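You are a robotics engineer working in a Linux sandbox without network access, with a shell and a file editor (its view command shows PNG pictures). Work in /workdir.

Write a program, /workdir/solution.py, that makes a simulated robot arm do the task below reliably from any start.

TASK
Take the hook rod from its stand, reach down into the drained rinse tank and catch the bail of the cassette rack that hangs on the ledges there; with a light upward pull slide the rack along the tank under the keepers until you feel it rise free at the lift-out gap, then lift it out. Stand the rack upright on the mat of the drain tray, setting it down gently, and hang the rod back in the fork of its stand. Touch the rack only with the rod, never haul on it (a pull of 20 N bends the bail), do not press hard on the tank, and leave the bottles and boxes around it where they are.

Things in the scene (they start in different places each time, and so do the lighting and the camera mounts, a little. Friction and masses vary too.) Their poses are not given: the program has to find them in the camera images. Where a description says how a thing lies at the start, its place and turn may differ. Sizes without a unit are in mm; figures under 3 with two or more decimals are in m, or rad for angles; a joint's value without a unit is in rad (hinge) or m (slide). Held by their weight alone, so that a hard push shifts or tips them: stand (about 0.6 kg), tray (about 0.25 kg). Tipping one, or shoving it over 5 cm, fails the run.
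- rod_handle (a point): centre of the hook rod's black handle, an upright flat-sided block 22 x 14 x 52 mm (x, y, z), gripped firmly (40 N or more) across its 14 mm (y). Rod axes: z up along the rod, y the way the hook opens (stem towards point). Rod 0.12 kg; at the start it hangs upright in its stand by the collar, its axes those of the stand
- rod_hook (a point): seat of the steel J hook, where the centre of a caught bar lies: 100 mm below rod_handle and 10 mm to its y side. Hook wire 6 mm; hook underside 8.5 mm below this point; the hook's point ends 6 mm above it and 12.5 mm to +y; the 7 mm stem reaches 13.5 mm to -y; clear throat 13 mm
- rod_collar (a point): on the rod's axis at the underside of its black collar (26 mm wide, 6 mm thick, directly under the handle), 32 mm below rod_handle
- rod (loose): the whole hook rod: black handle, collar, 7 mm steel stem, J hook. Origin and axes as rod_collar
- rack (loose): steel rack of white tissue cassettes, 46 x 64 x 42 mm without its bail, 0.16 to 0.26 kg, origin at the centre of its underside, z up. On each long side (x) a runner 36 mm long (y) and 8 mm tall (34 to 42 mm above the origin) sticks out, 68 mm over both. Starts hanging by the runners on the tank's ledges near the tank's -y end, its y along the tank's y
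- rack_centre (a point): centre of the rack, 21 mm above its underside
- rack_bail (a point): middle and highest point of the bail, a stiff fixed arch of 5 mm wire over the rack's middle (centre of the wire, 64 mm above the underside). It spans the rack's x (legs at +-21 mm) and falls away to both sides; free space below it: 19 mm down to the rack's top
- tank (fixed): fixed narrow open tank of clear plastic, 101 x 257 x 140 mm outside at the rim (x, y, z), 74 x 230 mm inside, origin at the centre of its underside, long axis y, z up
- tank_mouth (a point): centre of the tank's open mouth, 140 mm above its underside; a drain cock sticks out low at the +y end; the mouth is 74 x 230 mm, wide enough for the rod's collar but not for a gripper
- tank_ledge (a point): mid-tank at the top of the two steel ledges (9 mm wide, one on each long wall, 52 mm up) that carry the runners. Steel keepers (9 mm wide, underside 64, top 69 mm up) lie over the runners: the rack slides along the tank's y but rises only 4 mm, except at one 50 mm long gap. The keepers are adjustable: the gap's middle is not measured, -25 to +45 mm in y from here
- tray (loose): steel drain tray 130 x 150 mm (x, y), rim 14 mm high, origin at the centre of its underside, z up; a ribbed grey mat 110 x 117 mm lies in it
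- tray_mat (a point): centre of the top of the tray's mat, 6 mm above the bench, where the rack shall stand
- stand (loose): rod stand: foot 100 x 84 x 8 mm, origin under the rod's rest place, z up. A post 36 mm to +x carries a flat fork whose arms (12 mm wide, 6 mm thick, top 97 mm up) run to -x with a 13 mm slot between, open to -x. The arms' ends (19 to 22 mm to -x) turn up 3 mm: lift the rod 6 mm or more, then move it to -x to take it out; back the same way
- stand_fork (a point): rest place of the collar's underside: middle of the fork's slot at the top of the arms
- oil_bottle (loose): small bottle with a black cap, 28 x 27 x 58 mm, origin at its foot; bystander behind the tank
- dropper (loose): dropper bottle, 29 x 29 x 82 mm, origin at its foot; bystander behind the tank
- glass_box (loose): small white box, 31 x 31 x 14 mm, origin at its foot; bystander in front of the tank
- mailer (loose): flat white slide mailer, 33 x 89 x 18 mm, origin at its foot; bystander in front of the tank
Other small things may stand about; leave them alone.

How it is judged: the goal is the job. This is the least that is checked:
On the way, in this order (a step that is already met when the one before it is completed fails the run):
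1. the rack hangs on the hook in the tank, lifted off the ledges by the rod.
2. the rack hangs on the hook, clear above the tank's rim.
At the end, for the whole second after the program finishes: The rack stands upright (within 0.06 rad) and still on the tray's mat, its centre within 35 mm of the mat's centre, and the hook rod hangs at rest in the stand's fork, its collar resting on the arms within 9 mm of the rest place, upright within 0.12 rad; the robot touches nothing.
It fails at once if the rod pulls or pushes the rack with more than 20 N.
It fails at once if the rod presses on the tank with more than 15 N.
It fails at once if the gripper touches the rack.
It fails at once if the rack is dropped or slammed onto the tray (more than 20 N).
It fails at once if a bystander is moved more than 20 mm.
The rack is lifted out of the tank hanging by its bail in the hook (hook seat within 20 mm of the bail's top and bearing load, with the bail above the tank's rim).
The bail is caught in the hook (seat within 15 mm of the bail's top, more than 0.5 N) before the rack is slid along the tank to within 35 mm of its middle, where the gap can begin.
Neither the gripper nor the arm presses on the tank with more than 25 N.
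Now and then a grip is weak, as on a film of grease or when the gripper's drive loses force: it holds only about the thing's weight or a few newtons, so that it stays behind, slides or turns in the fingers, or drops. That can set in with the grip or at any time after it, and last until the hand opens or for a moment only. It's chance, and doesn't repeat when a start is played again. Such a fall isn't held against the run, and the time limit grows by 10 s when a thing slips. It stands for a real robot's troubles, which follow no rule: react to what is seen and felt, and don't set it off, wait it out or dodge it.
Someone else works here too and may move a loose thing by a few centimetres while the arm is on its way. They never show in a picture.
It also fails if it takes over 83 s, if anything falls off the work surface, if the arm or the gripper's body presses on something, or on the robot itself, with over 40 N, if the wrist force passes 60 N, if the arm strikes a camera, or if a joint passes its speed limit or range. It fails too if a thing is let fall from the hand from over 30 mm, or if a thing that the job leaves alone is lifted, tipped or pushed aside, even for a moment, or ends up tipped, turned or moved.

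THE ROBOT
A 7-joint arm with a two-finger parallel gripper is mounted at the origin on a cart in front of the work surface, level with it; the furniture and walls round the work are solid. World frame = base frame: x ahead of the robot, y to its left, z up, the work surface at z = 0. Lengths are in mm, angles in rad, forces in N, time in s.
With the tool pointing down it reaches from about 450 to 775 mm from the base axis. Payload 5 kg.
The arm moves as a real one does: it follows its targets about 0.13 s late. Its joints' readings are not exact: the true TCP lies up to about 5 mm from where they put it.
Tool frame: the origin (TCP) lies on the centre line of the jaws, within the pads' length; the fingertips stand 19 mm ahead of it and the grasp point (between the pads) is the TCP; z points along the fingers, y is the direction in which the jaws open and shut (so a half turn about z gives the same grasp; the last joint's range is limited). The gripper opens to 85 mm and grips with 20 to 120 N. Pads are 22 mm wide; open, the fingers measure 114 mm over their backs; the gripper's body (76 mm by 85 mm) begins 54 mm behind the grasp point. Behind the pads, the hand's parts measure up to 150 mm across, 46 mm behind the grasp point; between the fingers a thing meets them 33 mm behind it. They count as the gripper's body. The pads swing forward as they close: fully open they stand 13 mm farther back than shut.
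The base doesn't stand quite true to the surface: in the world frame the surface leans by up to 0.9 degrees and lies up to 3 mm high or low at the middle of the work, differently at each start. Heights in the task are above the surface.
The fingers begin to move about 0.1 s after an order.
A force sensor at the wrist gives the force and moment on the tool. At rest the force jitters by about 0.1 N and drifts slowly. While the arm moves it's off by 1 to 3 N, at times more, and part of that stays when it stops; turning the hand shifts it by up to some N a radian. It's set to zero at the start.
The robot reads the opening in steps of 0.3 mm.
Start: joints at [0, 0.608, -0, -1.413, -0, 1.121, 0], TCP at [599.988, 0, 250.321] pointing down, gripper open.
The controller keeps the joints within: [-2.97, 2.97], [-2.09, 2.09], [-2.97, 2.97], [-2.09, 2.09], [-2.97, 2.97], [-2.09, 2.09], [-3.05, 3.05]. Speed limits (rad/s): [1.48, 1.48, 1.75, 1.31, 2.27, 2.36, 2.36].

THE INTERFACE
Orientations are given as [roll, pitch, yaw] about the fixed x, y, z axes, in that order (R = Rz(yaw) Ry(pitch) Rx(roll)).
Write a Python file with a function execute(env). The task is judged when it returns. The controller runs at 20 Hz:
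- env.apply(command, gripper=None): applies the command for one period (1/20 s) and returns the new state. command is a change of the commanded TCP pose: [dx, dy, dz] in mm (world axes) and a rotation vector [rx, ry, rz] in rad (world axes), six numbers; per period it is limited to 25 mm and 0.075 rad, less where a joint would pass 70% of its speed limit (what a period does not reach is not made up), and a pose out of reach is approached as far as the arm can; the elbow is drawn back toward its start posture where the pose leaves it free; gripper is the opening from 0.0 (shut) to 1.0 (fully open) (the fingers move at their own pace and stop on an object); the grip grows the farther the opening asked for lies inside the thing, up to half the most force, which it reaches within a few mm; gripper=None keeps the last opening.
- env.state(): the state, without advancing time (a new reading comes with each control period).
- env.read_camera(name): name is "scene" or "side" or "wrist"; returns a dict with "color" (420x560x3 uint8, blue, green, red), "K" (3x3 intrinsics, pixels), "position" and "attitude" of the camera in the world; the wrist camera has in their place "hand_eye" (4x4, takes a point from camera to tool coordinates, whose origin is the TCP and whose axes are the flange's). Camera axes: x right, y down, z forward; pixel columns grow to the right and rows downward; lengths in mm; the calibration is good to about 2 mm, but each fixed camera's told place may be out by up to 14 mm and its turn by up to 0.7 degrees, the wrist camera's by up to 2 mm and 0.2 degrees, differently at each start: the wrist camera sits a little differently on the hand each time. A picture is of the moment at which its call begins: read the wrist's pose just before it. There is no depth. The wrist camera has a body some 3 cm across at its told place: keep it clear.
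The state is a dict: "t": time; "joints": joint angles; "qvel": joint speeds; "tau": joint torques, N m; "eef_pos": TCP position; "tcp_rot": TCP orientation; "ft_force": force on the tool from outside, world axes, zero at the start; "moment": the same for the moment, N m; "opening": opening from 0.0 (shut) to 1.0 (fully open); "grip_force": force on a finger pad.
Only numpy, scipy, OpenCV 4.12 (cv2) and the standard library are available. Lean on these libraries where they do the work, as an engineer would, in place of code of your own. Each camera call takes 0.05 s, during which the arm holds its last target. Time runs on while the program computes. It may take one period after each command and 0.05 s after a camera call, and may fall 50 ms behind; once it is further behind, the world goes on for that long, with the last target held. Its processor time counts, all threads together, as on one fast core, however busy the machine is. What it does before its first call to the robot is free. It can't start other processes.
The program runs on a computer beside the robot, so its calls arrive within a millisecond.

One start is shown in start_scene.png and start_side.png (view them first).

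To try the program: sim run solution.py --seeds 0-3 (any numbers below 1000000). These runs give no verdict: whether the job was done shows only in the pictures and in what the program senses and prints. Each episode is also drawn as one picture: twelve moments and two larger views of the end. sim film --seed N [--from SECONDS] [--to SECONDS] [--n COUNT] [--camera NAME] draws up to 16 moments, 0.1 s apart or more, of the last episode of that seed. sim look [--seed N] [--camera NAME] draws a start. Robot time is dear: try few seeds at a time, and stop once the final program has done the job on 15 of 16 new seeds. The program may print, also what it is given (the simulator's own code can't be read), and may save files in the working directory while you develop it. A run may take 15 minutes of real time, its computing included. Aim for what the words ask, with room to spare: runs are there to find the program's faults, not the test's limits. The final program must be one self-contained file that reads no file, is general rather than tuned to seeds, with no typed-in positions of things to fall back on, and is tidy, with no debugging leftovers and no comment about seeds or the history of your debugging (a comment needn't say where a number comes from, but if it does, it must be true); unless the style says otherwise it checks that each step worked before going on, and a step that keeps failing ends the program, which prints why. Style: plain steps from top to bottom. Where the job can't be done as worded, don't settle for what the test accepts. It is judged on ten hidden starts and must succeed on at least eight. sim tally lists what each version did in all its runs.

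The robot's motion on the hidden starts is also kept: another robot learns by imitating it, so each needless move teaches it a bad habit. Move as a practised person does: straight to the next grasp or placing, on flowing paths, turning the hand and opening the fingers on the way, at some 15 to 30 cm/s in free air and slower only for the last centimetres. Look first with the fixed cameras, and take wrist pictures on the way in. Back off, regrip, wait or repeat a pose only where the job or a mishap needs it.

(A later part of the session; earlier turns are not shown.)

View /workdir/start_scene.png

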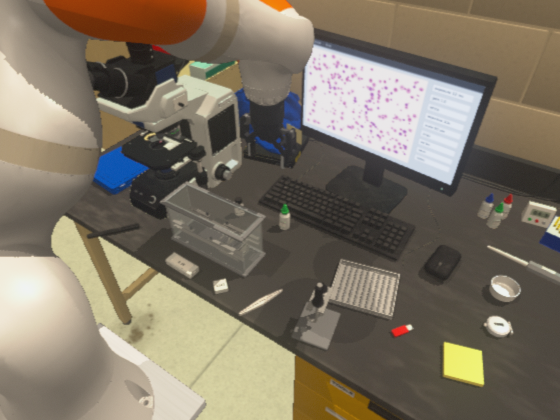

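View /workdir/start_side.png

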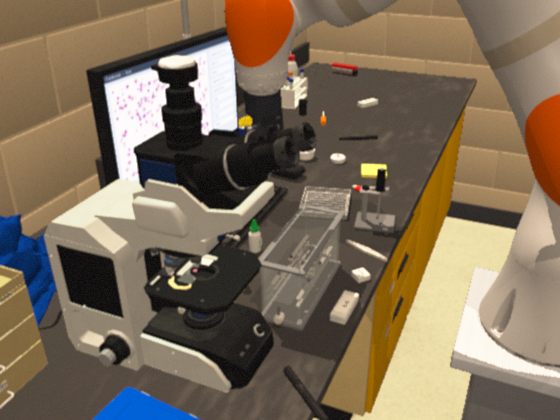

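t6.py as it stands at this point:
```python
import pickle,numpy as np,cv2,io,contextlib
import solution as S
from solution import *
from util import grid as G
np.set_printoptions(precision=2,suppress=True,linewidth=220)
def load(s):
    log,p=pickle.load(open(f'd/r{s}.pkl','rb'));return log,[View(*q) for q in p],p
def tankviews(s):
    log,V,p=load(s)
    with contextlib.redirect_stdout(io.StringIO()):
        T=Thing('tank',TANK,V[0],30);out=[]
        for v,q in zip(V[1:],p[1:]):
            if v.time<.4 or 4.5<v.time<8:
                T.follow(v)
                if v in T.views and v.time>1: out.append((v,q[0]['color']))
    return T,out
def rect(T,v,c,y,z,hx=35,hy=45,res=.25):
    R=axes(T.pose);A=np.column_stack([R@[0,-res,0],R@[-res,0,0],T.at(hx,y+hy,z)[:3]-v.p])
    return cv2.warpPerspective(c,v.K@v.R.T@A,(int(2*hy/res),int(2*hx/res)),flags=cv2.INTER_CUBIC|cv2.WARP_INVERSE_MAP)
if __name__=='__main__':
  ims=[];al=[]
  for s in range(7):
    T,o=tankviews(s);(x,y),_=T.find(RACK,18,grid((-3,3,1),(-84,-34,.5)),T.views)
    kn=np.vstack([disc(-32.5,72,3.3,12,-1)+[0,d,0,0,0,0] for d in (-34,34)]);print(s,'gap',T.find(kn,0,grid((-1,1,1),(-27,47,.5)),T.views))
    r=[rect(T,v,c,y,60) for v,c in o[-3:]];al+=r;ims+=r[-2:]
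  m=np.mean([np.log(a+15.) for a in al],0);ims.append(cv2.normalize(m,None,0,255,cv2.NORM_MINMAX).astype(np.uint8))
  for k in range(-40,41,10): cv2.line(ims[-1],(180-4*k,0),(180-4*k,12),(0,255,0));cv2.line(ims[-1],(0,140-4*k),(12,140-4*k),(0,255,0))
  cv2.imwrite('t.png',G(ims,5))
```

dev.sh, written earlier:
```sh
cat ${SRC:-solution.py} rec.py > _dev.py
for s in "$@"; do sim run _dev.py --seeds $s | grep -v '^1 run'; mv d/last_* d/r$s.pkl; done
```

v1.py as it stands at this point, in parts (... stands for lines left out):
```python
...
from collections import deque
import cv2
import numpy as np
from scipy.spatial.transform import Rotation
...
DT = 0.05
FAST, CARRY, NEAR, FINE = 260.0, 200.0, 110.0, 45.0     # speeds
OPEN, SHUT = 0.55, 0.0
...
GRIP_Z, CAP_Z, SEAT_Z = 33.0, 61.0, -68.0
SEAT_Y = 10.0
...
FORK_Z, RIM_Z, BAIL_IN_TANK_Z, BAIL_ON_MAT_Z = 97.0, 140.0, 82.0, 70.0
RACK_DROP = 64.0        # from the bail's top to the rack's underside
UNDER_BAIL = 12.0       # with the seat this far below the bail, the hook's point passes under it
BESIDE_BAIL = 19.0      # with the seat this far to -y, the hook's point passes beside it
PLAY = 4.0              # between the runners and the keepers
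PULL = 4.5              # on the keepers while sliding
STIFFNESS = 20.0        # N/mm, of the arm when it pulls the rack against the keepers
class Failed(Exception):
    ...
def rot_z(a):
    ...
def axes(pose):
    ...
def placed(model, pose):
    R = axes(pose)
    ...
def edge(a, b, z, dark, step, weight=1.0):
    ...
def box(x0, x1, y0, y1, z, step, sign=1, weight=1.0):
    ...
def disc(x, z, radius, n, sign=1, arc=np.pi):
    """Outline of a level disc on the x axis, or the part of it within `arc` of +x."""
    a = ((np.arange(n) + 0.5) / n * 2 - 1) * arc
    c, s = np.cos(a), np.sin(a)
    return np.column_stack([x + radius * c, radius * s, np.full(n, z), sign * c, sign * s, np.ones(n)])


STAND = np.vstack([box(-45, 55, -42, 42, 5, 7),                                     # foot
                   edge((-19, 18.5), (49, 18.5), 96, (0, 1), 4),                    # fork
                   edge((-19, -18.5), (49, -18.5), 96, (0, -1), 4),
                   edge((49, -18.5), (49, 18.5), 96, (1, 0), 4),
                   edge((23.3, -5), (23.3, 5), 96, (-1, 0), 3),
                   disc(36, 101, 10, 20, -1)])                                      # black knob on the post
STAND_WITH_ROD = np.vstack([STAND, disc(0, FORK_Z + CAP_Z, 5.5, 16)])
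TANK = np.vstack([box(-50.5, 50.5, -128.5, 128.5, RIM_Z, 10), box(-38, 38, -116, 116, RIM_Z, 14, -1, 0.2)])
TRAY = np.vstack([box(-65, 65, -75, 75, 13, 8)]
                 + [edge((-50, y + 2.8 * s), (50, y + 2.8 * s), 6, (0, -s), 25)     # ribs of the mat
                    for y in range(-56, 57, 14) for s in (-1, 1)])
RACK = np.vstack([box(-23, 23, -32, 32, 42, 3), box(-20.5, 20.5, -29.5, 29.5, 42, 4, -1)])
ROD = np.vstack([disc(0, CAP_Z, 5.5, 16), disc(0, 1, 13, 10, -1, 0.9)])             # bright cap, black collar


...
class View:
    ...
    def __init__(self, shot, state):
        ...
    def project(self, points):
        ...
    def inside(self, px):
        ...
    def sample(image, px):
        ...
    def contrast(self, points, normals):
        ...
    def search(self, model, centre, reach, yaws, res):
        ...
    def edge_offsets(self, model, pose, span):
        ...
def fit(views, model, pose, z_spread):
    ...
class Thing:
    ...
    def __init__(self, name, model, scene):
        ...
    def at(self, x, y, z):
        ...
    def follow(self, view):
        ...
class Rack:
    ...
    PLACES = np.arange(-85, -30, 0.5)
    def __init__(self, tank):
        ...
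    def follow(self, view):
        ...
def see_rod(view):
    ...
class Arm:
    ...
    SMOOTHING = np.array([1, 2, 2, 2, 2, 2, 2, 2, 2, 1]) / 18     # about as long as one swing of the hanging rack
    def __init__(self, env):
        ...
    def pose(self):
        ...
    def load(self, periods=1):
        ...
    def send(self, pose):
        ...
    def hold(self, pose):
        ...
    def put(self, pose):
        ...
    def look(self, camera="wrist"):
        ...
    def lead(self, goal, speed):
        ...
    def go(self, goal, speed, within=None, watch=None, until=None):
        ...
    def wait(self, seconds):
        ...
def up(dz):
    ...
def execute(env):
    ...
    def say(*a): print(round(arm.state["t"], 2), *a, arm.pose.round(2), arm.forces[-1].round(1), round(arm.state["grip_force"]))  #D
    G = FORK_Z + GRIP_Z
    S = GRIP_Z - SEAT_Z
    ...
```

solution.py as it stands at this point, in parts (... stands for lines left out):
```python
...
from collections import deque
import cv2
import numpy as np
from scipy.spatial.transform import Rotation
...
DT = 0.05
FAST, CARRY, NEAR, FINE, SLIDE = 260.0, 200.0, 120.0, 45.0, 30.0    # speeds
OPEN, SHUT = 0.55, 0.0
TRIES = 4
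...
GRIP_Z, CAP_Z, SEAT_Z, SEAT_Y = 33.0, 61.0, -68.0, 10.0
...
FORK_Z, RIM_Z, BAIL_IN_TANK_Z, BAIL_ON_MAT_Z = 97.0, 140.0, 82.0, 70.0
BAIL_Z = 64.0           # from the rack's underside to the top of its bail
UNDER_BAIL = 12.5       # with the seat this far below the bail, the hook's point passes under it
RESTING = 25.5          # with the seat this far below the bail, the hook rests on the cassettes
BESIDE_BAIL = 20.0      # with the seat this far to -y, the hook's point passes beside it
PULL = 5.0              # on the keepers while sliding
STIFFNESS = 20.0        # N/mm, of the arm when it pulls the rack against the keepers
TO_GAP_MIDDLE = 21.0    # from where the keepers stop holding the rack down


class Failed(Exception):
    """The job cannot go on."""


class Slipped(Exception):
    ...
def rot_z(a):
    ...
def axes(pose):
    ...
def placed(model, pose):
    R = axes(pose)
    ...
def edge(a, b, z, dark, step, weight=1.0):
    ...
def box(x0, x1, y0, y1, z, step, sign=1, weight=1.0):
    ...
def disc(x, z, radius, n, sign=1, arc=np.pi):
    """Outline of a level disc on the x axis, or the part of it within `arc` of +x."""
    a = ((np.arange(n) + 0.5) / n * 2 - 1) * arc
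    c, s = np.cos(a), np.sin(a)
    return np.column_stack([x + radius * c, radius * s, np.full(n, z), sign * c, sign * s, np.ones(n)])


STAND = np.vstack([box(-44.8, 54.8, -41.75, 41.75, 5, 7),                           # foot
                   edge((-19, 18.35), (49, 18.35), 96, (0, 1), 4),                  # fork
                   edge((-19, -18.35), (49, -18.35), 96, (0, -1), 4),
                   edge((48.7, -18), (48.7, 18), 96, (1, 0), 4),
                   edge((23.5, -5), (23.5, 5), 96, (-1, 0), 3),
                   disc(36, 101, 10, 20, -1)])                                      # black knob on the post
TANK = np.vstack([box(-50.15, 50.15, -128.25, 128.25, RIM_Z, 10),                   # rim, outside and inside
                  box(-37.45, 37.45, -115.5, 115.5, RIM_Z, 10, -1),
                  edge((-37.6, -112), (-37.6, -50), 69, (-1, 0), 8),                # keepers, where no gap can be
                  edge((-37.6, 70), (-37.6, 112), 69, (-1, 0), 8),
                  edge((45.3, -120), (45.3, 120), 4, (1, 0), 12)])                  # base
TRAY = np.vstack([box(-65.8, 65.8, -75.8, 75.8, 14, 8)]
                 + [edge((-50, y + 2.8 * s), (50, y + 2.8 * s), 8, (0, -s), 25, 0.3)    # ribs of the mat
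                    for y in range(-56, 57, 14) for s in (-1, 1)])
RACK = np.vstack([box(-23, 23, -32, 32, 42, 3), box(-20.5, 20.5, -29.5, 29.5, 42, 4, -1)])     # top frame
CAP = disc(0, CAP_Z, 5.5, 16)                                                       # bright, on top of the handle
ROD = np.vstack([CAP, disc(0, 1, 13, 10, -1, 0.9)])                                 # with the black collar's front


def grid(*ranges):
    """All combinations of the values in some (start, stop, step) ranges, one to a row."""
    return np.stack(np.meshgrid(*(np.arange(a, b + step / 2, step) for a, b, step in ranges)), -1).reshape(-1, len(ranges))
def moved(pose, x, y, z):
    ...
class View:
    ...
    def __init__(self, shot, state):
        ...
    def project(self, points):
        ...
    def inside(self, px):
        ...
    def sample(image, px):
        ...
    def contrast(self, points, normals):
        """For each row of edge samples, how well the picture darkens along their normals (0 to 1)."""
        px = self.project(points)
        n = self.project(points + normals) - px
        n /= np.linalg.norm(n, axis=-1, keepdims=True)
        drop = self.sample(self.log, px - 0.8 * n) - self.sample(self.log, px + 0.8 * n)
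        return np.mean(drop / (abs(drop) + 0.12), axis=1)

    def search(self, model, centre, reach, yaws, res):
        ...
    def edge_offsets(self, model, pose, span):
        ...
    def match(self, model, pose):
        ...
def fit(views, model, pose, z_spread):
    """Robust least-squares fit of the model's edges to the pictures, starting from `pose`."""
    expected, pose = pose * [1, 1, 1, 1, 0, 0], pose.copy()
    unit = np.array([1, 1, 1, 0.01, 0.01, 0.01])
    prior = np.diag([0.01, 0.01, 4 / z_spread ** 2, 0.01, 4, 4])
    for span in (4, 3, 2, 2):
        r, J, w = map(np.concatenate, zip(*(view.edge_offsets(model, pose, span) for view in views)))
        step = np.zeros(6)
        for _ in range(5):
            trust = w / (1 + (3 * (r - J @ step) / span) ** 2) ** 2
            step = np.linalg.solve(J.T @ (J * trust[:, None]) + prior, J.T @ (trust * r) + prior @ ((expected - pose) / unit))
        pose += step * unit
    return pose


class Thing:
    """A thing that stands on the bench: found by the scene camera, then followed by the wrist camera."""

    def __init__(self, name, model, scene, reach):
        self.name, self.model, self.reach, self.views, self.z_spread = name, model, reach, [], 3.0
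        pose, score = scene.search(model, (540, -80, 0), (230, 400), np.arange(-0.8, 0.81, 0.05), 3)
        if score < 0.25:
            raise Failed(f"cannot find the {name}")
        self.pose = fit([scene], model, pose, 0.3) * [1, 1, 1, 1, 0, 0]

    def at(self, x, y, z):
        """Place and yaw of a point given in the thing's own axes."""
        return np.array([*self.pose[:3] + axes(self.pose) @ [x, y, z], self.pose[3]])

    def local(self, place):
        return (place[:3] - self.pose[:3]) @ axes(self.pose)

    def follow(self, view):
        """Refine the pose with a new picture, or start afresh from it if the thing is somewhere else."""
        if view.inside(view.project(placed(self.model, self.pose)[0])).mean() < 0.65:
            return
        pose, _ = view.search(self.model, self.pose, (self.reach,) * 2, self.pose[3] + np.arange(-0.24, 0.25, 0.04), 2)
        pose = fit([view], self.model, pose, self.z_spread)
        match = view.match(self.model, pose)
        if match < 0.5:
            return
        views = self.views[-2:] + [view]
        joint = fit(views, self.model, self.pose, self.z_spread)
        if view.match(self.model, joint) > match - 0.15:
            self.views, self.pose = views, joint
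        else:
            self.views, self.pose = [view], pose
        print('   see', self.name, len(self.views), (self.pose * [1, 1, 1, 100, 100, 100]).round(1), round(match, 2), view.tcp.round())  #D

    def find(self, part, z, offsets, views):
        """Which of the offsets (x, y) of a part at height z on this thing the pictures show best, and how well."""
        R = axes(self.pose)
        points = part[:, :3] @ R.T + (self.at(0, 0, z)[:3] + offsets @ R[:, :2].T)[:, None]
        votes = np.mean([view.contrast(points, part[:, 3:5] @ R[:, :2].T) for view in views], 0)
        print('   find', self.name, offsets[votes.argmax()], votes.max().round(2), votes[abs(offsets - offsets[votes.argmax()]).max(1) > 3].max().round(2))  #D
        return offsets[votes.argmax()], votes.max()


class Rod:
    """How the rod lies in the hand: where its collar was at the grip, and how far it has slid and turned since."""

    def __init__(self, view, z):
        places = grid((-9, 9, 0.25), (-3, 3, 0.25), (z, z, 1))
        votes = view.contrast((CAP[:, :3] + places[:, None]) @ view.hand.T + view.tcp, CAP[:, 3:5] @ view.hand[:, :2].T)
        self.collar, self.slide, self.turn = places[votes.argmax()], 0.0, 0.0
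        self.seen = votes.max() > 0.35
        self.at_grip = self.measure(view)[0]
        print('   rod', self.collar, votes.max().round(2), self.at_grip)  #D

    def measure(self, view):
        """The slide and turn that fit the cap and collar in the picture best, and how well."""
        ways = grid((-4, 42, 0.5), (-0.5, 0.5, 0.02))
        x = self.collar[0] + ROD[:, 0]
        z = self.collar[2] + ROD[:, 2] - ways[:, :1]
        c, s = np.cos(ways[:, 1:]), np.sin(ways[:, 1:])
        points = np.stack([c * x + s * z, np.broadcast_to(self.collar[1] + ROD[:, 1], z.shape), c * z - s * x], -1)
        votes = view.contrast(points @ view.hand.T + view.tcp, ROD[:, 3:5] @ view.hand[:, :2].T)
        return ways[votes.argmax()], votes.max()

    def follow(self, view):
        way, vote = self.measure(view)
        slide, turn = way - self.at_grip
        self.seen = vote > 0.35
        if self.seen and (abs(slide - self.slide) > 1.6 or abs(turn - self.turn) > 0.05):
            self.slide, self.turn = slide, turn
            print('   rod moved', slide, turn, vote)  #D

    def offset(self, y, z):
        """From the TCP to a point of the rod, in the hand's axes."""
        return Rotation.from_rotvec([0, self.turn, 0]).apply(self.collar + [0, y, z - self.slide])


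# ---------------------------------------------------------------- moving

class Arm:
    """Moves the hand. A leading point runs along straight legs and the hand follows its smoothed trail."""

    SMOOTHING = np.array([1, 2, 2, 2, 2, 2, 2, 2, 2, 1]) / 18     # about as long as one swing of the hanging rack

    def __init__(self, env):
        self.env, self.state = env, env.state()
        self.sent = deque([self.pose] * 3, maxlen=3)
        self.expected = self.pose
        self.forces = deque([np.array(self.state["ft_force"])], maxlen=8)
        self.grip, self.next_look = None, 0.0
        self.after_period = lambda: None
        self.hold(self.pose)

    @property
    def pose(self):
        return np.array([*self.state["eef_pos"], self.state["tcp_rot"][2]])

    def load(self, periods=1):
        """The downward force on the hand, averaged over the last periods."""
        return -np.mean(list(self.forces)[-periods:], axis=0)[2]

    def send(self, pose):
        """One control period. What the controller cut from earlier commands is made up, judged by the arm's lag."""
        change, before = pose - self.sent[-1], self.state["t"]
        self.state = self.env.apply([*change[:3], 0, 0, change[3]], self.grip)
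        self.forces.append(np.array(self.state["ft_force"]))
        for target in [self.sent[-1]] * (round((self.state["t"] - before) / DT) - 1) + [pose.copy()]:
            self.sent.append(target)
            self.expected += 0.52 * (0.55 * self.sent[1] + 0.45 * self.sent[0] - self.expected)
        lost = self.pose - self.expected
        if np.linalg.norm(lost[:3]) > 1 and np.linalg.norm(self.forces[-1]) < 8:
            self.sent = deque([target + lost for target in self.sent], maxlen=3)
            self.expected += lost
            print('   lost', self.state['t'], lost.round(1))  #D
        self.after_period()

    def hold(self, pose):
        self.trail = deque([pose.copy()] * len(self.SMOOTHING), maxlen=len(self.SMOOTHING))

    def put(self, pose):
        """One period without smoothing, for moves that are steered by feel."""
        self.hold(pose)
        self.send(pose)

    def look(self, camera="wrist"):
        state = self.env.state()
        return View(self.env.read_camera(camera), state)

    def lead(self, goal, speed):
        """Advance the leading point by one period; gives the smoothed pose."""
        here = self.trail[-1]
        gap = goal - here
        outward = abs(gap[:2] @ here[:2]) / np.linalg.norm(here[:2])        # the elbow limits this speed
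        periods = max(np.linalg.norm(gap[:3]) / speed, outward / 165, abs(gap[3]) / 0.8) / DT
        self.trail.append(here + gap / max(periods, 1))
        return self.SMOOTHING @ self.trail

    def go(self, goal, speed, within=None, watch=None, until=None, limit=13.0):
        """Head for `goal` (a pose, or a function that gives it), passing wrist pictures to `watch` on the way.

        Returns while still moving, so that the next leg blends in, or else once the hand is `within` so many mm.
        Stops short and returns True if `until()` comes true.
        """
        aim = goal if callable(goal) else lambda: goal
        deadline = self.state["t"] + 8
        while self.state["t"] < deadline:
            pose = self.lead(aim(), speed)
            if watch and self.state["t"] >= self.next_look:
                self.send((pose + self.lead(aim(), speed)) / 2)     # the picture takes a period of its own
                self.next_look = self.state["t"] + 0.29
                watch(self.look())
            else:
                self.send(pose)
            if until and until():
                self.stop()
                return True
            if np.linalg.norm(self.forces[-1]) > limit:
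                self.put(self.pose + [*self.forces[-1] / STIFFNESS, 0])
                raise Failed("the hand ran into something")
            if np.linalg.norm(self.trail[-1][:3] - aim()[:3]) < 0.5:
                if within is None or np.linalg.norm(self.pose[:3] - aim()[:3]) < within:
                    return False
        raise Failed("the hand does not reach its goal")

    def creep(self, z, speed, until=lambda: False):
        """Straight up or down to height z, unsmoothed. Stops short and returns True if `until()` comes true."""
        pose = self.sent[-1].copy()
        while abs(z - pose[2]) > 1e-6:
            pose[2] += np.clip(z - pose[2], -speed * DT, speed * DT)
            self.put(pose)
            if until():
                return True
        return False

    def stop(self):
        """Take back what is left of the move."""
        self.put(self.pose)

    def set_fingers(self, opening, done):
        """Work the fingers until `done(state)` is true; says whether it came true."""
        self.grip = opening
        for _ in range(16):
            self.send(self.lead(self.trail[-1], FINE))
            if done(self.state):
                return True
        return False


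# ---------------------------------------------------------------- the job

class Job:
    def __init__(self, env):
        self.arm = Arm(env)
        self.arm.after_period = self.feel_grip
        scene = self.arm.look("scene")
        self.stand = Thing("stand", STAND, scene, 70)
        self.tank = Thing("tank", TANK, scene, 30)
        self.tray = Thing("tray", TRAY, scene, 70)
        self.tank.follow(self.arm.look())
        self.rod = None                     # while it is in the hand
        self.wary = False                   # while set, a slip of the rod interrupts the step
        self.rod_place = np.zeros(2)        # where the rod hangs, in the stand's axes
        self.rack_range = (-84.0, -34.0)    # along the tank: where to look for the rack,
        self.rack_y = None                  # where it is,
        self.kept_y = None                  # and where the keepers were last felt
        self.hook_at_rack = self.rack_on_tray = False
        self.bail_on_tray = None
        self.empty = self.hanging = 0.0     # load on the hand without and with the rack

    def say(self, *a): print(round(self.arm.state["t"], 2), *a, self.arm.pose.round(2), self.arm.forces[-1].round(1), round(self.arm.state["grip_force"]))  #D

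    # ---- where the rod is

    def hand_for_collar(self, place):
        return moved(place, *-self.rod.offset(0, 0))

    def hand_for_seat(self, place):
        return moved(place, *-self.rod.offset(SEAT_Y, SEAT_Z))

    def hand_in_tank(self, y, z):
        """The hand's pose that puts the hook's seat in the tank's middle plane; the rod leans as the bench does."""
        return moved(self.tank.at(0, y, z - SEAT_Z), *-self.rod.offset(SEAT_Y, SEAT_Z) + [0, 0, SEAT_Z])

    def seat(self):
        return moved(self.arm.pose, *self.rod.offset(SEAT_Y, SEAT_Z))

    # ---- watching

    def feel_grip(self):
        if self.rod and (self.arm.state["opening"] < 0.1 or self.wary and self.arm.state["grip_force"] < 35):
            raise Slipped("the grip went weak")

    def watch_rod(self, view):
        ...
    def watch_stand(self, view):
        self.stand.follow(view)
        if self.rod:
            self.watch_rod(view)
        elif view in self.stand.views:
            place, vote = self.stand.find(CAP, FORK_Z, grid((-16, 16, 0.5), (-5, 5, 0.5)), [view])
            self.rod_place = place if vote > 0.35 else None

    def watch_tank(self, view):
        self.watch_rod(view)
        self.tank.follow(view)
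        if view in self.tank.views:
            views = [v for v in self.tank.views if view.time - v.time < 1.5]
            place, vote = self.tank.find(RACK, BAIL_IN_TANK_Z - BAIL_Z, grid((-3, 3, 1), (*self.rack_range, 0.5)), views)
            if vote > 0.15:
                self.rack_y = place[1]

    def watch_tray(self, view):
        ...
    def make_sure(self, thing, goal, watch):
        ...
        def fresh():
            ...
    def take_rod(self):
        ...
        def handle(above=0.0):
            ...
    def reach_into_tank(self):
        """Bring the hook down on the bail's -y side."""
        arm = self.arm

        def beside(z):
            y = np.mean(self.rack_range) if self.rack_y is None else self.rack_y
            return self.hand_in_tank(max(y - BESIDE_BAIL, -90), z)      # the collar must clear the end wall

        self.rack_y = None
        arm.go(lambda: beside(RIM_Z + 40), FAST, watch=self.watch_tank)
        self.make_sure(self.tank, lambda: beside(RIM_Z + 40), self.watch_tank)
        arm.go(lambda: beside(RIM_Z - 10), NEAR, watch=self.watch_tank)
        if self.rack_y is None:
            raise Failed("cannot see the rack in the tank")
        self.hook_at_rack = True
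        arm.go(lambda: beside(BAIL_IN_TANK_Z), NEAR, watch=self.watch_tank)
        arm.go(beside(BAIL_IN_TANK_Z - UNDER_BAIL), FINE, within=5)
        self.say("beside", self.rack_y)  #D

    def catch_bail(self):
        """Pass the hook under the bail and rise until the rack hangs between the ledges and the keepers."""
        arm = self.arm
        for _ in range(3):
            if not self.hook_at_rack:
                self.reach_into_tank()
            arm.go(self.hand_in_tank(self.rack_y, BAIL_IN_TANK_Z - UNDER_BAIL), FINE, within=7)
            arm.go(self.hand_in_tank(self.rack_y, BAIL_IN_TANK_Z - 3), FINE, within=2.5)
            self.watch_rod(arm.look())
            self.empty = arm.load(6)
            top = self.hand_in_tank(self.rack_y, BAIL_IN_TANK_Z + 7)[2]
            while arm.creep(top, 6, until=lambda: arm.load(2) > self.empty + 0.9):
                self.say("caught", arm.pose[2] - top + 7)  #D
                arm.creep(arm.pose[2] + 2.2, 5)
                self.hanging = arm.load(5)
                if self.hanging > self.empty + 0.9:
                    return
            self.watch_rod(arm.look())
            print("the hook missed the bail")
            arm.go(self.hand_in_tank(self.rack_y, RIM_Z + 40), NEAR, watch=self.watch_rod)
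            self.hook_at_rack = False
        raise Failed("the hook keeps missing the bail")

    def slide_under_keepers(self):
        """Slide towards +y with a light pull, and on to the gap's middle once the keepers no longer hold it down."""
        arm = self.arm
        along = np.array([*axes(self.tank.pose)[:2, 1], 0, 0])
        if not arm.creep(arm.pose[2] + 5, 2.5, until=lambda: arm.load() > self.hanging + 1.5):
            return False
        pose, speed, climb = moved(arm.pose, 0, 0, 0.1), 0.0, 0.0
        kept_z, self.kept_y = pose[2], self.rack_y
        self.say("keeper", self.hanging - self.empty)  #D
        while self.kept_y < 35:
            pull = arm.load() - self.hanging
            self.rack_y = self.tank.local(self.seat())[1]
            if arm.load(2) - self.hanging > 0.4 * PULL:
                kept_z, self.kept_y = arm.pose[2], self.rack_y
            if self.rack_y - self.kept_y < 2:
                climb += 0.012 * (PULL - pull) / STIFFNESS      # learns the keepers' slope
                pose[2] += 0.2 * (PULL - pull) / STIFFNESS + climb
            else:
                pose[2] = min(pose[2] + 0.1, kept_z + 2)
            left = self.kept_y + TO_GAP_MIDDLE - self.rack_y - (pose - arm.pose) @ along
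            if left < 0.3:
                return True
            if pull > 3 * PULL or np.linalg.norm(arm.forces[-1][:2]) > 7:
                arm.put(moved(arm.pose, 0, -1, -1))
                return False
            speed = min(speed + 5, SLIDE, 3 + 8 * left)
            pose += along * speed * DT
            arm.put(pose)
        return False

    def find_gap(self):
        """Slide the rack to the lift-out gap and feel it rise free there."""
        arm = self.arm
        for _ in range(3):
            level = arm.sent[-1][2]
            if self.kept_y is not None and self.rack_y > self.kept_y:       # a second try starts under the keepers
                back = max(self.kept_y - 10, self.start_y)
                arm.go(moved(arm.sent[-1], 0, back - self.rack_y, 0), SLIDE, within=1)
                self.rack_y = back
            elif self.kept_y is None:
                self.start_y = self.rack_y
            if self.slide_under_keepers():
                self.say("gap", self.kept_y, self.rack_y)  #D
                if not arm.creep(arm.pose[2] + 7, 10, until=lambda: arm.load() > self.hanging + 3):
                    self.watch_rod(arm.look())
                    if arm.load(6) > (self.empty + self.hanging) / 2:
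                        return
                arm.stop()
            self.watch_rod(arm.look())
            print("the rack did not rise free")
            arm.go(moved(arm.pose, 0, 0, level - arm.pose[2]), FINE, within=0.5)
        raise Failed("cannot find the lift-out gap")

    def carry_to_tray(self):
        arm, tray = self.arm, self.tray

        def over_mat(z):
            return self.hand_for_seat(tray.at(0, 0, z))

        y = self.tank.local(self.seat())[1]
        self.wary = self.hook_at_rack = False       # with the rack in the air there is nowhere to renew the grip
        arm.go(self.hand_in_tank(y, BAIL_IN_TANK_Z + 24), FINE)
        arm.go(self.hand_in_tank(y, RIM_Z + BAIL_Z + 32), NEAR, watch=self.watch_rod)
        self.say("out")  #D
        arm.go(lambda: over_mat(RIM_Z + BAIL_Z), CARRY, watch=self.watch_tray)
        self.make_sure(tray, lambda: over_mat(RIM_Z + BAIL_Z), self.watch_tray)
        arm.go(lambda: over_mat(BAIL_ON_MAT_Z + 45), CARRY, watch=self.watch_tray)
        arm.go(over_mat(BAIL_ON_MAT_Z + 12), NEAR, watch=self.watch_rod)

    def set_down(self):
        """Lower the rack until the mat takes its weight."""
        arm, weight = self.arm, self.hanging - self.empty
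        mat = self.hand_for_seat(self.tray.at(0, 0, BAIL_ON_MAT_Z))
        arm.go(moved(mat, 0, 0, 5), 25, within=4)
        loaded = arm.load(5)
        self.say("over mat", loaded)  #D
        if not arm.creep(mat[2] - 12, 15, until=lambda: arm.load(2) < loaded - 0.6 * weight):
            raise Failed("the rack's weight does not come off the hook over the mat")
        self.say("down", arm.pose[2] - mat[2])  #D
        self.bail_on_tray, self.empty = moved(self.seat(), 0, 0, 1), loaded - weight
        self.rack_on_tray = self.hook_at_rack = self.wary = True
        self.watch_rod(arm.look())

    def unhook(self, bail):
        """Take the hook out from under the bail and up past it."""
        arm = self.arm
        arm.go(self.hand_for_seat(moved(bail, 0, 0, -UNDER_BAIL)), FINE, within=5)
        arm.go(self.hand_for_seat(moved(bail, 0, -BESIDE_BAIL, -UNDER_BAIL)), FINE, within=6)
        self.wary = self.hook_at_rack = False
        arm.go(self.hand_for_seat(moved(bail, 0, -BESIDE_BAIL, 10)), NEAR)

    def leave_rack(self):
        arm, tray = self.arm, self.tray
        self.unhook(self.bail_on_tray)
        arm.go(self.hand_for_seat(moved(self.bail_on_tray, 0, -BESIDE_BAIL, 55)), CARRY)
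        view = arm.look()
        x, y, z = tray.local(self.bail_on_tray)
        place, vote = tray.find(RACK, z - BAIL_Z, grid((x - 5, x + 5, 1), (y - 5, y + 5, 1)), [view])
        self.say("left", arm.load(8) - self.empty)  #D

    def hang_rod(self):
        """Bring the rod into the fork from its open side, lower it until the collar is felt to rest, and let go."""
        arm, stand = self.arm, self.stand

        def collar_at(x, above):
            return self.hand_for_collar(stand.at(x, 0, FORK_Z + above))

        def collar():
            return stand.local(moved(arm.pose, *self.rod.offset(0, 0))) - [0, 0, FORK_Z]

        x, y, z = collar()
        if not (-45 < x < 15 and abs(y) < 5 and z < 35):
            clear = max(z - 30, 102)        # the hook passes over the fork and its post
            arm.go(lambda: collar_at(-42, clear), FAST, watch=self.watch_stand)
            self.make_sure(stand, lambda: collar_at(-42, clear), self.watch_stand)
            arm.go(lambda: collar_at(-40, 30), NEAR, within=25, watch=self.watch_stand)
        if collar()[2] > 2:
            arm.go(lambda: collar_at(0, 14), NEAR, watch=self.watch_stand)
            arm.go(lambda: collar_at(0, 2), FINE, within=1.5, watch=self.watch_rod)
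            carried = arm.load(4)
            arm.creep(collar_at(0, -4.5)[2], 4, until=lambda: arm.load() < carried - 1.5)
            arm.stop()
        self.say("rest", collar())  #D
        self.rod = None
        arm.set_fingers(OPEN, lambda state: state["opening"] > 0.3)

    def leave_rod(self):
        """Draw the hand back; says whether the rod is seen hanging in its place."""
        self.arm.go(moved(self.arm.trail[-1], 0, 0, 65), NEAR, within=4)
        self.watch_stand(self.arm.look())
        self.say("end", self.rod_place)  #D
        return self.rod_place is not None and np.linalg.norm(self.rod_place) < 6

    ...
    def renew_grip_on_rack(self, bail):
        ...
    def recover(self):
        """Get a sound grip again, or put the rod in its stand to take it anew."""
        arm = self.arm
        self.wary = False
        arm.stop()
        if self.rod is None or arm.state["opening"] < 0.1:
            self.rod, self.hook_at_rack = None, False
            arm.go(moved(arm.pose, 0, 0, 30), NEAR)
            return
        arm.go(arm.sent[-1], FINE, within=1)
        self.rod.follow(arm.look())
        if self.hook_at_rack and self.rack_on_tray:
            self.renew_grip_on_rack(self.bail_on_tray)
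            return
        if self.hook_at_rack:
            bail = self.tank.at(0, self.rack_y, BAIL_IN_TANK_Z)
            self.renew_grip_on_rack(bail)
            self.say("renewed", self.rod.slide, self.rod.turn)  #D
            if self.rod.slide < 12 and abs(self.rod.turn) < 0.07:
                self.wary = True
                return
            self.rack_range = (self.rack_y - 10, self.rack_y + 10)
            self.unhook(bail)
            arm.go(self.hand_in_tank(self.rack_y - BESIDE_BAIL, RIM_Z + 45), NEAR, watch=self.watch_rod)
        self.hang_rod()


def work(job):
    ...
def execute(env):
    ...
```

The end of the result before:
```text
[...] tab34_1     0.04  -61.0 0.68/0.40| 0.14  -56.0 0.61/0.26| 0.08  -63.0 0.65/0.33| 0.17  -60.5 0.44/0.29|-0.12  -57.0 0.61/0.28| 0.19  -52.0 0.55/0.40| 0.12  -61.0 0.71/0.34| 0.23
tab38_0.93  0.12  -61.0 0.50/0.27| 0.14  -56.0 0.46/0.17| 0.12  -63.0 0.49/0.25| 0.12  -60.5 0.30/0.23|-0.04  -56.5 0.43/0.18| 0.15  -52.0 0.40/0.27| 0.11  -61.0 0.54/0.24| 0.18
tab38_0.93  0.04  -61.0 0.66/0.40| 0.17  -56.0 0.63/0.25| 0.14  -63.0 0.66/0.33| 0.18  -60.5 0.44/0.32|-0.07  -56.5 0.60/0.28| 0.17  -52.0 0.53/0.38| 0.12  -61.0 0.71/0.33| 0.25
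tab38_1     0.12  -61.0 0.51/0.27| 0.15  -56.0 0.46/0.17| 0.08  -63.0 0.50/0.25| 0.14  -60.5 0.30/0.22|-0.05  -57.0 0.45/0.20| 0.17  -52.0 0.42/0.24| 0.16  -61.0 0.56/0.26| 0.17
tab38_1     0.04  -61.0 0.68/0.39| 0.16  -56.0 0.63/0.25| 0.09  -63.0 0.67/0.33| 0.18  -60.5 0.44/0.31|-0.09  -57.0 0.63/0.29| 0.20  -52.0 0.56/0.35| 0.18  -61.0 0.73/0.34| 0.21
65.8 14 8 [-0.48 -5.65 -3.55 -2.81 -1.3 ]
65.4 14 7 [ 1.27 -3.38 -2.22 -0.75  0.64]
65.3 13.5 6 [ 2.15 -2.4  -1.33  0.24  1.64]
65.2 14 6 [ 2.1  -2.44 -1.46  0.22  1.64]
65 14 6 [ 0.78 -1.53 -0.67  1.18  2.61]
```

```bash
cd /workdir; python3 - <<'E'
s=open('solution.py').read()
def rep(a,b):
    global s
    assert s.count(a)==1,(s.count(a),a);s=s.replace(a,b)
rep('''                  edge((45.3, -120), (45.3, 120), 4, (1, 0), 12)])                  # base
''','''                  edge((45.3, -120), (45.3, 120), 4, (1, 0), 12),                   # base
                  edge((-25, 127.6), (40, 127.6), 4, (0, 1), 6)])
''')
rep("box(-65.8, 65.8, -75.8, 75.8, 14, 8)","box(-65, 65, -75, 75, 14, 8)")
rep("(50, y + 2.8 * s), 8,","(50, y + 2.8 * s), 6,")
a=s.index('RACK = np');b=s.index('CAP = disc')
s=s[:a]+'''RACK = np.vstack([edge((-20, 32 * s), (18, 32 * s), 42, (0, s), 3) for s in (-1, 1)]            # top frame
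                 + [edge((-20, 29.5 * s), (18, 29.5 * s), 42, (0, -s), 2) for s in (-1, 1)]
                 + [edge((-20.5, -29), (-20.5, 29), 42, (1, 0), 4)]
                 + [edge((-12, 2.5 * s), (12, 2.5 * s), 62, (0, s), 3) for s in (-1, 1)]        # bail
                 + [box(-18.5, -14.5, y - 2.5, y + 2.5, 38, 5) for y in (-22.5, -15, -7.5, 15, 22.5)])  # cassettes' ends
'''+s[b:]
rep("(abs(drop) + 0.12)","(abs(drop) + 0.06)")
rep('''        joint = fit(views, self.model, self.pose, self.z_spread)
''','''        joint = max((fit(views, self.model, start, self.z_spread) for start in (self.pose, pose)),
                    key=lambda candidate: sum(v.match(self.model, candidate) for v in views))
''')
rep("TO_GAP_MIDDLE = 21.0","TO_GAP_MIDDLE = 18.5")
open('solution.py','w').write(s)
E
cat > t8.py <<'E'
from t6 import *
import time
for s in (0,1,3,4):
    log,V,p=load(s);T=Thing('tank',TANK,V[0],30);print(s,T.pose)
    for v in V[1:]:
        if v.time<.4 or 4.5<v.time<8:
            t=time.process_time();T.follow(v)
            if v in T.views: T.find(RACK,18,grid((-3,3,1),(-84,-34,.5)),T.views);print(round(time.process_time()-t,3))
E
python3 t8.py
```

```text
0 [442.93  71.46   0.     0.19   0.    -0.  ]
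   see tank 1 [437.3  69.1   2.2  21.7  -0.4  -0.3] 0.51 [455. -35. 275.]
   find tank [  1.  -58.5] 0.6 0.46
0.03
   see tank 2 [438.9  72.1   5.8  21.8   0.6  -1.2] 0.53 [455. -16. 229.]
   find tank [  0. -61.] 0.63 0.4
0.038
1 [588.95   2.19  -0.01   0.08  -0.     0.  ]
   see tank 1 [588.    8.5   1.6   8.1   0.    0.1] 0.88 [600.  -0. 250.]
   find tank [  0. -62.] 0.68 0.4
0.024
   see tank 2 [588.1   8.6   1.7   8.    0.2   0.1] 0.76 [ 589. -112.  276.]
   find tank [  0. -62.] 0.63 0.22
0.033
   see tank 3 [588.1   8.7   1.7   8.    0.2   0.1] 0.8 [595. -84. 255.]
   find tank [  0. -62.] 0.64 0.2
0.043
3 [506.22  71.79   0.     0.33  -0.     0.  ]
   see tank 1 [519.8  68.7  -0.6  31.2   0.7  -0.3] 0.53 [600.   0. 250.]
   find tank [  3. -61.] 0.34 0.3
0.022
   see tank 2 [520.8  69.   -0.8  31.1   1.   -1. ] 0.53 [600.  -0. 250.]
   find tank [  3. -61.] 0.35 0.29
0.032
   see tank 3 [524.   68.7   0.2  31.3   0.7  -2.8] 0.52 [549. -60. 277.]
   find tank [  1.  -60.5] 0.36 0.2
0.042
   see tank 3 [524.   68.9   0.2  31.3   0.8  -2.9] 0.64 [547. -22. 278.]
   find tank [  1.  -60.5] 0.37 0.19
0.042
   see tank 3 [523.9  69.    0.2  31.3   0.8  -2.8] 0.54 [549. -26. 255.]
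   find tank [  0.  -60.5] 0.39 0.28
0.041
4 [462.96  55.43  -0.    -0.2   -0.     0.  ]
   see tank 1 [468.9  51.8   0.9 -20.4  -0.1   0.5] 0.64 [600.  -0. 250.]
   find tank [  2. -58.] 0.32 0.27
0.022
   see tank 2 [470.4  50.7   2.4 -20.4  -0.2   0. ] 0.56 [ 486. -118.  276.]
   find tank [  2. -57.] 0.44 0.29
0.034
   see tank 3 [471.1  50.    3.3 -20.5  -0.4  -0.1] 0.86 [456. -49. 277.]
   find tank [  1.  -56.5] 0.48 0.3
0.047
   see tank 3 [471.5  50.4   2.9 -20.5  -0.2  -0.4] 0.82 [453. -31. 257.]
   find tank [  1. -57.] 0.56 0.33
0.045
   see tank 3 [471.6  50.6   2.7 -20.5   0.   -0.4] 0.73 [455. -29. 228.]
   find tank [  0. -57.] 0.57 0.26
0.045
```

```bash
cd /workdir; python3 - <<'E'
s=open('solution.py').read()
def rep(a,b):
    global s
    assert s.count(a)==1,(s.count(a),a);s=s.replace(a,b)
rep('''    def __init__(self, name, model, scene, reach):
        self.name, self.model, self.reach, self.views, self.z_spread = name, model, reach, [], 3.0
''','''    def __init__(self, name, model, scene, reach, least_match):
        self.name, self.model, self.reach, self.least_match = name, model, reach, least_match
        self.views, self.z_spread = [], 3.0
''')
rep("if match < 0.5:","if match < self.least_match:")
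rep('STAND, scene, 70)','STAND, scene, reach=70, least_match=0.55)');rep('TANK, scene, 30)','TANK, scene, reach=30, least_match=0.42)');rep('TRAY, scene, 70)','TRAY, scene, reach=70, least_match=0.55)')
rep("if vote > 0.15:","if vote > 0.25:")
s=s.replace("vote > 0.35","vote > 0.45").replace("votes.max() > 0.35","votes.max() > 0.45")
rep("BAIL_ON_MAT_Z + 12), NEAR","BAIL_ON_MAT_Z + 14), NEAR")
rep("arm.go(moved(mat, 0, 0, 5), 25, within=4)","arm.go(moved(mat, 0, 0, 4), 30, within=4)")
a=s.index('    def leave_rack');b=s.index('    def hang_rod')
s=s[:a]+'''    def leave_rack(self):
        """Unhook the rack on the tray, and feel that it stays behind."""
        arm = self.arm
        for _ in range(3):
            self.unhook(self.bail_on_tray)
            arm.go(self.hand_for_seat(moved(self.bail_on_tray, 0, -BESIDE_BAIL, 58)), NEAR)
            self.say("left", arm.load(8) - self.empty, self.weight)  #D
            if arm.load(8) < self.empty + 0.3 + 0.65 * self.weight:
                return
            print("the rack is still on the hook")
            self.set_down()
        raise Failed("the hook does not come free of the bail")

'''+s[b:]
rep('''        arm, weight = self.arm, self.hanging - self.empty
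        mat = self.hand_for_seat(self.tray.at(0, 0, BAIL_ON_MAT_Z))
''','''        arm = self.arm
        mat = self.hand_for_seat(self.tray.at(0, 0, BAIL_ON_MAT_Z))
        arm.go(moved(mat, 0, 0, 14), NEAR)
''')
rep('''        arm.go(over_mat(BAIL_ON_MAT_Z + 14), NEAR, watch=self.watch_rod)
''','')
rep("loaded - 0.6 * weight","loaded - 0.55 * self.weight");rep("loaded - weight","loaded - self.weight")
rep('''        self.empty = self.hanging = 0.0     # load on the hand without and with the rack
''','''        self.empty = self.weight = 0.0      # load on the hand with the rod alone, and the rack's share
''')
rep('''                self.hanging = arm.load(5)
                if self.hanging > self.empty + 0.9:
''','''                self.weight = arm.load(5) - self.empty
                if self.weight > 0.9:
''')
rep("arm.load(6) > (self.empty + self.hanging) / 2","self.pull(6) > -self.weight / 2")
s=s.replace("arm.load() > self.hanging + 1.5","self.pull() > 1.5").replace("arm.load() - self.hanging","self.pull()").replace("arm.load(2) - self.hanging","self.pull(2)").replace("arm.load() > self.hanging + 3","self.pull() > 3").replace("self.hanging - self.empty","self.weight")
rep('''    # ---- watching
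''','''    def pull(self, periods=1):
        """The pull on the bail beyond the rack's weight."""
        return self.arm.load(periods) - self.empty - self.weight

    # ---- watching
''')
a=s.index('        def collar():');b=s.index('            arm.go(lambda: collar_at(0, 14)')
s=s[:a]+'''        def collar(hand):
            return stand.local(moved(hand, *self.rod.offset(0, 0))) - [0, 0, FORK_Z]

        self.wary = False
        x, y, z = collar(arm.trail[-1])
        if not (-55 < x < 15 and abs(y) < 6):
            clear = max(z, 102)         # the hook passes over the fork and its post
            arm.go(lambda: collar_at(-42, clear), FAST, watch=self.watch_stand)
            self.make_sure(stand, lambda: collar_at(-42, clear), self.watch_stand)
        if collar(arm.trail[-1])[2] > 30:
            arm.go(lambda: collar_at(-40, 30), NEAR, within=40, watch=self.watch_stand)
        if collar(arm.pose)[2] > 2:
'''+s[b:]
rep("collar())  #D","collar(arm.pose))  #D")
rep("arm.creep(collar_at(0, -4.5)[2], 4,","arm.creep(collar_at(0, -4.5)[2], 3.5,")
rep('''            arm.go(self.hand_in_tank(self.rack_y - BESIDE_BAIL, RIM_Z + 45), NEAR, watch=self.watch_rod)
''','''        if np.linalg.norm(self.stand.local(arm.pose)[:2]) > 60:
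            lead = arm.trail[-1]
            arm.go(moved(lead, 0, 0, max(0, self.hand_in_tank(0, RIM_Z + 45)[2] - lead[2])), NEAR)
''')
assert 'hanging' not in s.replace('hanging rack','').replace('seen hanging','')
open('solution.py','w').write(s)
E
cat > brief.sh <<'E'
sh dev.sh "$@" > full.log; grep -v -E '^ +(see|find) |printed|drawn' full.log | cut -c1-200
E
sh brief.sh 0 4 6 7 8
```

```text
seed 0: ran (28.2 s, 0.15 s of it while the program computed)
  peaks (forces smoothed over 0.04 s; joint_speed as a share of its limit): {'wrist_N': 9.48, 'joint_speed': 0.57}
       rod [  0.25        -0.25       -33.04695854] 0.78 [-1.    0.04]
    3.05 gripped [ 450.8  -308.85  133.99   -0.04] [ 0.3 -0.2  6.3] 59
    7.3 beside -52.5 [456.41 -17.66 179.7    0.22] [-0.3 -0.2 -1.9] 58
    9.35 caught 0.5132422811692265 [452.06   1.79 189.37   0.22] [-0.1  0.1 -3.2] 58
    10.65 keeper 2.141484873193175 [452.01   1.79 193.66   0.22] [-0.1  0.1 -5.7] 58
    13.9 gap 19.175134831886336 36.27404458319051 [432.78  88.92 195.7    0.22] [-0.9  0.6 -2.8] 59
    16.0 out [431.35  88.55 304.19   0.22] [-0.6  0.1 -3.4] 59
    19.75 over mat 3.4783832020367718 [ 613.57 -324.26  181.86   -0.19] [-0.2  0.1 -3.2] 59
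    20.15 down 0.7805073679042778 [ 613.6  -324.31  175.52   -0.19] [ 0.2  0.  -1. ] 59
    21.95 left 0.38954369233333663 2.141484873193175 [ 609.79 -343.93  193.91   -0.19] [ 0.   0.5 -1.7] 59
       lost 22.55 [ 1.1 -0.3 -0.  -0. ]
    25.65 rest [0.37233133 0.00538675 0.07553434] [ 449.79 -307.83  134.06   -0.04] [-1.4  0.7  6.5] 61
    26.85 end [0.5 0. ] [ 450.2  -307.83  196.76   -0.04] [-1.  -0.1  0.2] 0
    done
seed 4: ran (25.98 s, 0.13 s of it while the program computed)
  peaks (forces smoothed over 0.04 s; joint_speed as a share of its limit): {'wrist_N': 8.41, 'joint_speed': 0.5}
       rod [  0.           0.5        -33.06752738] 0.84 [-0.5   0.02]
    2.88 gripped [ 616.12 -291.1   133.86    0.07] [0.7 0.5 2.8] 59
    7.03 beside -57.0 [453.   -35.12 177.91  -0.21] [ 0.1  0.3 -1.3] 58
    9.13 caught 0.8288080748508548 [457.08 -15.55 186.54  -0.21] [ 0.7  0.1 -3.2] 58
    10.43 keeper 2.0831831768505458 [457.01 -15.54 190.83  -0.21] [-0.   0.3 -5.7] 58
    12.58 gap -18.019256526805105 -0.9166012908397607 [468.38  39.49 192.32  -0.21] [ 0.3  0.5 -3.7] 59
    14.68 out [468.38  40.57 300.4   -0.21] [ 0.2  0.5 -4.9] 59
    17.73 over mat 3.749946509297236 [ 436.7  -287.04  183.75   -0.07] [ 0.7  0.1 -3.6] 59
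    18.28 down -1.3971263454879477 [ 436.75 -287.08  175.16   -0.07] [ 0.5  0.  -1.7] 59
    20.08 left -0.017192197320259783 2.0831831768505458 [ 435.29 -307.01  193.57   -0.07] [ 0.5  0.3 -1.5] 60
    23.43 rest [ 0.04083277 -0.02425593  0.00840645] [ 616.47 -291.66  133.85    0.07] [-0.8  0.4  6.6] 60
    24.63 end [1. 0.] [ 616.47 -291.67  196.55    0.07] [0.3 0.4 0.1] 0
    done
seed 6: ran (27.18 s, 0.13 s of it while the program computed)
  peaks (forces smoothed over 0.04 s; joint_speed as a share of its limit): {'wrist_N': 11.76, 'joint_speed': 0.53}
       rod [  0.           0.         -33.11631887] 0.88 [-0.5   0.02]
    2.93 gripped [ 406.49 -253.29  136.7    -0.04] [-0.3  0.3  8.5] 59
    6.83 beside -61.0 [523.1  -94.86 180.47  -0.35] [ 0.3  0.  -1.5] 58
    8.98 caught 1.0989319249906941 [529.97 -76.1  189.44  -0.35] [-0.1  0.2 -3.5] 58
    10.23 keeper 2.62993390100689 [529.9  -76.09 193.56  -0.35] [ 0.3  0.1 -5.8] 58
    13.08 gap -1.2122525240653108 15.892647074912766 [556.32  -3.61 195.25  -0.35] [ 0.4 -0.5 -4.1] 59
    15.18 out [556.63  -3.04 303.22  -0.35] [ 0.1  0.  -4.4] 59
    18.23 over mat 3.7251692249038344 [ 578.52 -328.58  184.74    0.18] [-0.4  0.2 -3.5] 59
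    18.78 down -1.4256763147421054 [ 578.58 -328.62  176.19    0.18] [-0.  -0.1 -0.7] 60
    20.58 left 0.3433046843810339 2.62993390100689 [ 582.06 -348.26  194.57    0.18] [-0.2  0.2 -0.6] 60
    24.63 rest [ 0.57683157 -0.23853065  0.01562445] [ 406.7  -253.59  136.7    -0.04] [-2.1  1.1 13.7] 62
    25.83 end [ 1.5 -0.5] [ 407.19 -253.8   199.35   -0.04] [ 0.5 -0.2  0.6] 0
    done
seed 7: ran (27.02 s, 0.12 s of it while the program computed)
  peaks (forces smoothed over 0.04 s; joint_speed as a share of its limit): {'wrist_N': 10.02, 'joint_speed': 0.5}
       rod [ -0.25        1.        -32.9653179] 0.78 [-1.    0.04]
    2.83 gripped [ 607.71 -269.09  132.93    0.3 ] [-0.6  0.7  3.4] 59
    6.72 beside -57.5 [562.74 -76.62 177.23  -0.1 ] [-0.1  0.  -1.7] 59
    8.93 caught 1.4005622557742186 [564.68 -56.78 187.81  -0.1 ] [ 0.1 -0.1 -4.1] 59
    10.28 keeper 2.7958471346864333 [564.63 -56.79 192.19  -0.1 ] [ 0.1  0.3 -5.8] 58
    13.62 gap 16.957592555112946 34.0774158941717 [573.89  34.94 194.95  -0.1 ] [ 0.1  0.3 -3.6] 59
    15.72 out [572.04  34.63 301.97  -0.1 ] [ 0.8 -0.4 -5.1] 59
    18.88 over mat 3.868859605726265 [ 424.4  -269.84  178.71    0.04] [ 0.1  0.1 -3.7] 59
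    19.32 down 0.1020630852847546 [ 424.44 -269.86  171.6     0.04] [ 0.4  0.2 -1.2] 60
    21.12 left 0.47413996209243914 2.7958471346864333 [ 425.18 -289.83  190.03    0.04] [ 0.3  0.3 -1.2] 60
    24.48 rest [-0.0303549  -0.01765131 -0.00804679] [ 607.01 -269.6   132.88    0.3 ] [-1.8  0.6  6.2] 61
    25.68 end [0. 0.] [ 607.06 -269.61  195.59    0.3 ] [0.1 0.3 0.8] 0
    done
seed 8: ran (25.97 s, 0.12 s of it while the program computed)
  peaks (forces smoothed over 0.04 s; joint_speed as a share of its limit): {'wrist_N': 8.66, 'joint_speed': 0.45}; upsets: ['tray was moved 16 mm at 17.3 s']
       rod [ -0.75         1.25       -33.20674981] 0.84 [-0.5   0.02]
    2.92 gripped [ 605.   -311.16  133.58    0.09] [-0.4  0.6  3.6] 59
    6.83 beside -57.0 [537.49 -83.94 176.77   0.31] [ 0.5  0.3 -1.6] 58
    9.07 caught 1.711455768918313 [531.31 -64.93 186.24   0.31] [ 0.7 -0.2 -3.7] 58
    10.32 keeper 2.519260028515819 [531.25 -64.92 190.36   0.31] [ 0.4  0.2 -6.1] 58
    12.53 gap -16.267651760316927 0.8553225702209163 [513.43  -9.94 191.94   0.31] [ 0.4  0.1 -3.6] 59
    14.62 out [512.06  -8.95 299.12   0.31] [ 0.8  0.  -4.9] 59
    17.73 over mat 3.9963280915977686 [ 434.   -312.05  183.33   -0.05] [-0.1  0.7 -4. ] 59
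    18.27 down -1.4310430260397027 [ 434.03 -312.06  174.71   -0.05] [ 0.4  0.8 -1.4] 60
    20.07 left 0.09894320386882427 2.519260028515819 [ 433.12 -332.03  193.13   -0.05] [ 0.2  1.  -0.6] 60
    23.43 rest [ 0.00591089 -0.00084352  0.0370275 ] [ 605.18 -312.52  133.59    0.09] [-1.7  1.3  7.4] 61
    24.62 end [ 0.5 -0.5] [ 605.21 -312.52  196.26    0.09] [0.3 0.7 0.3] 0
    done
```

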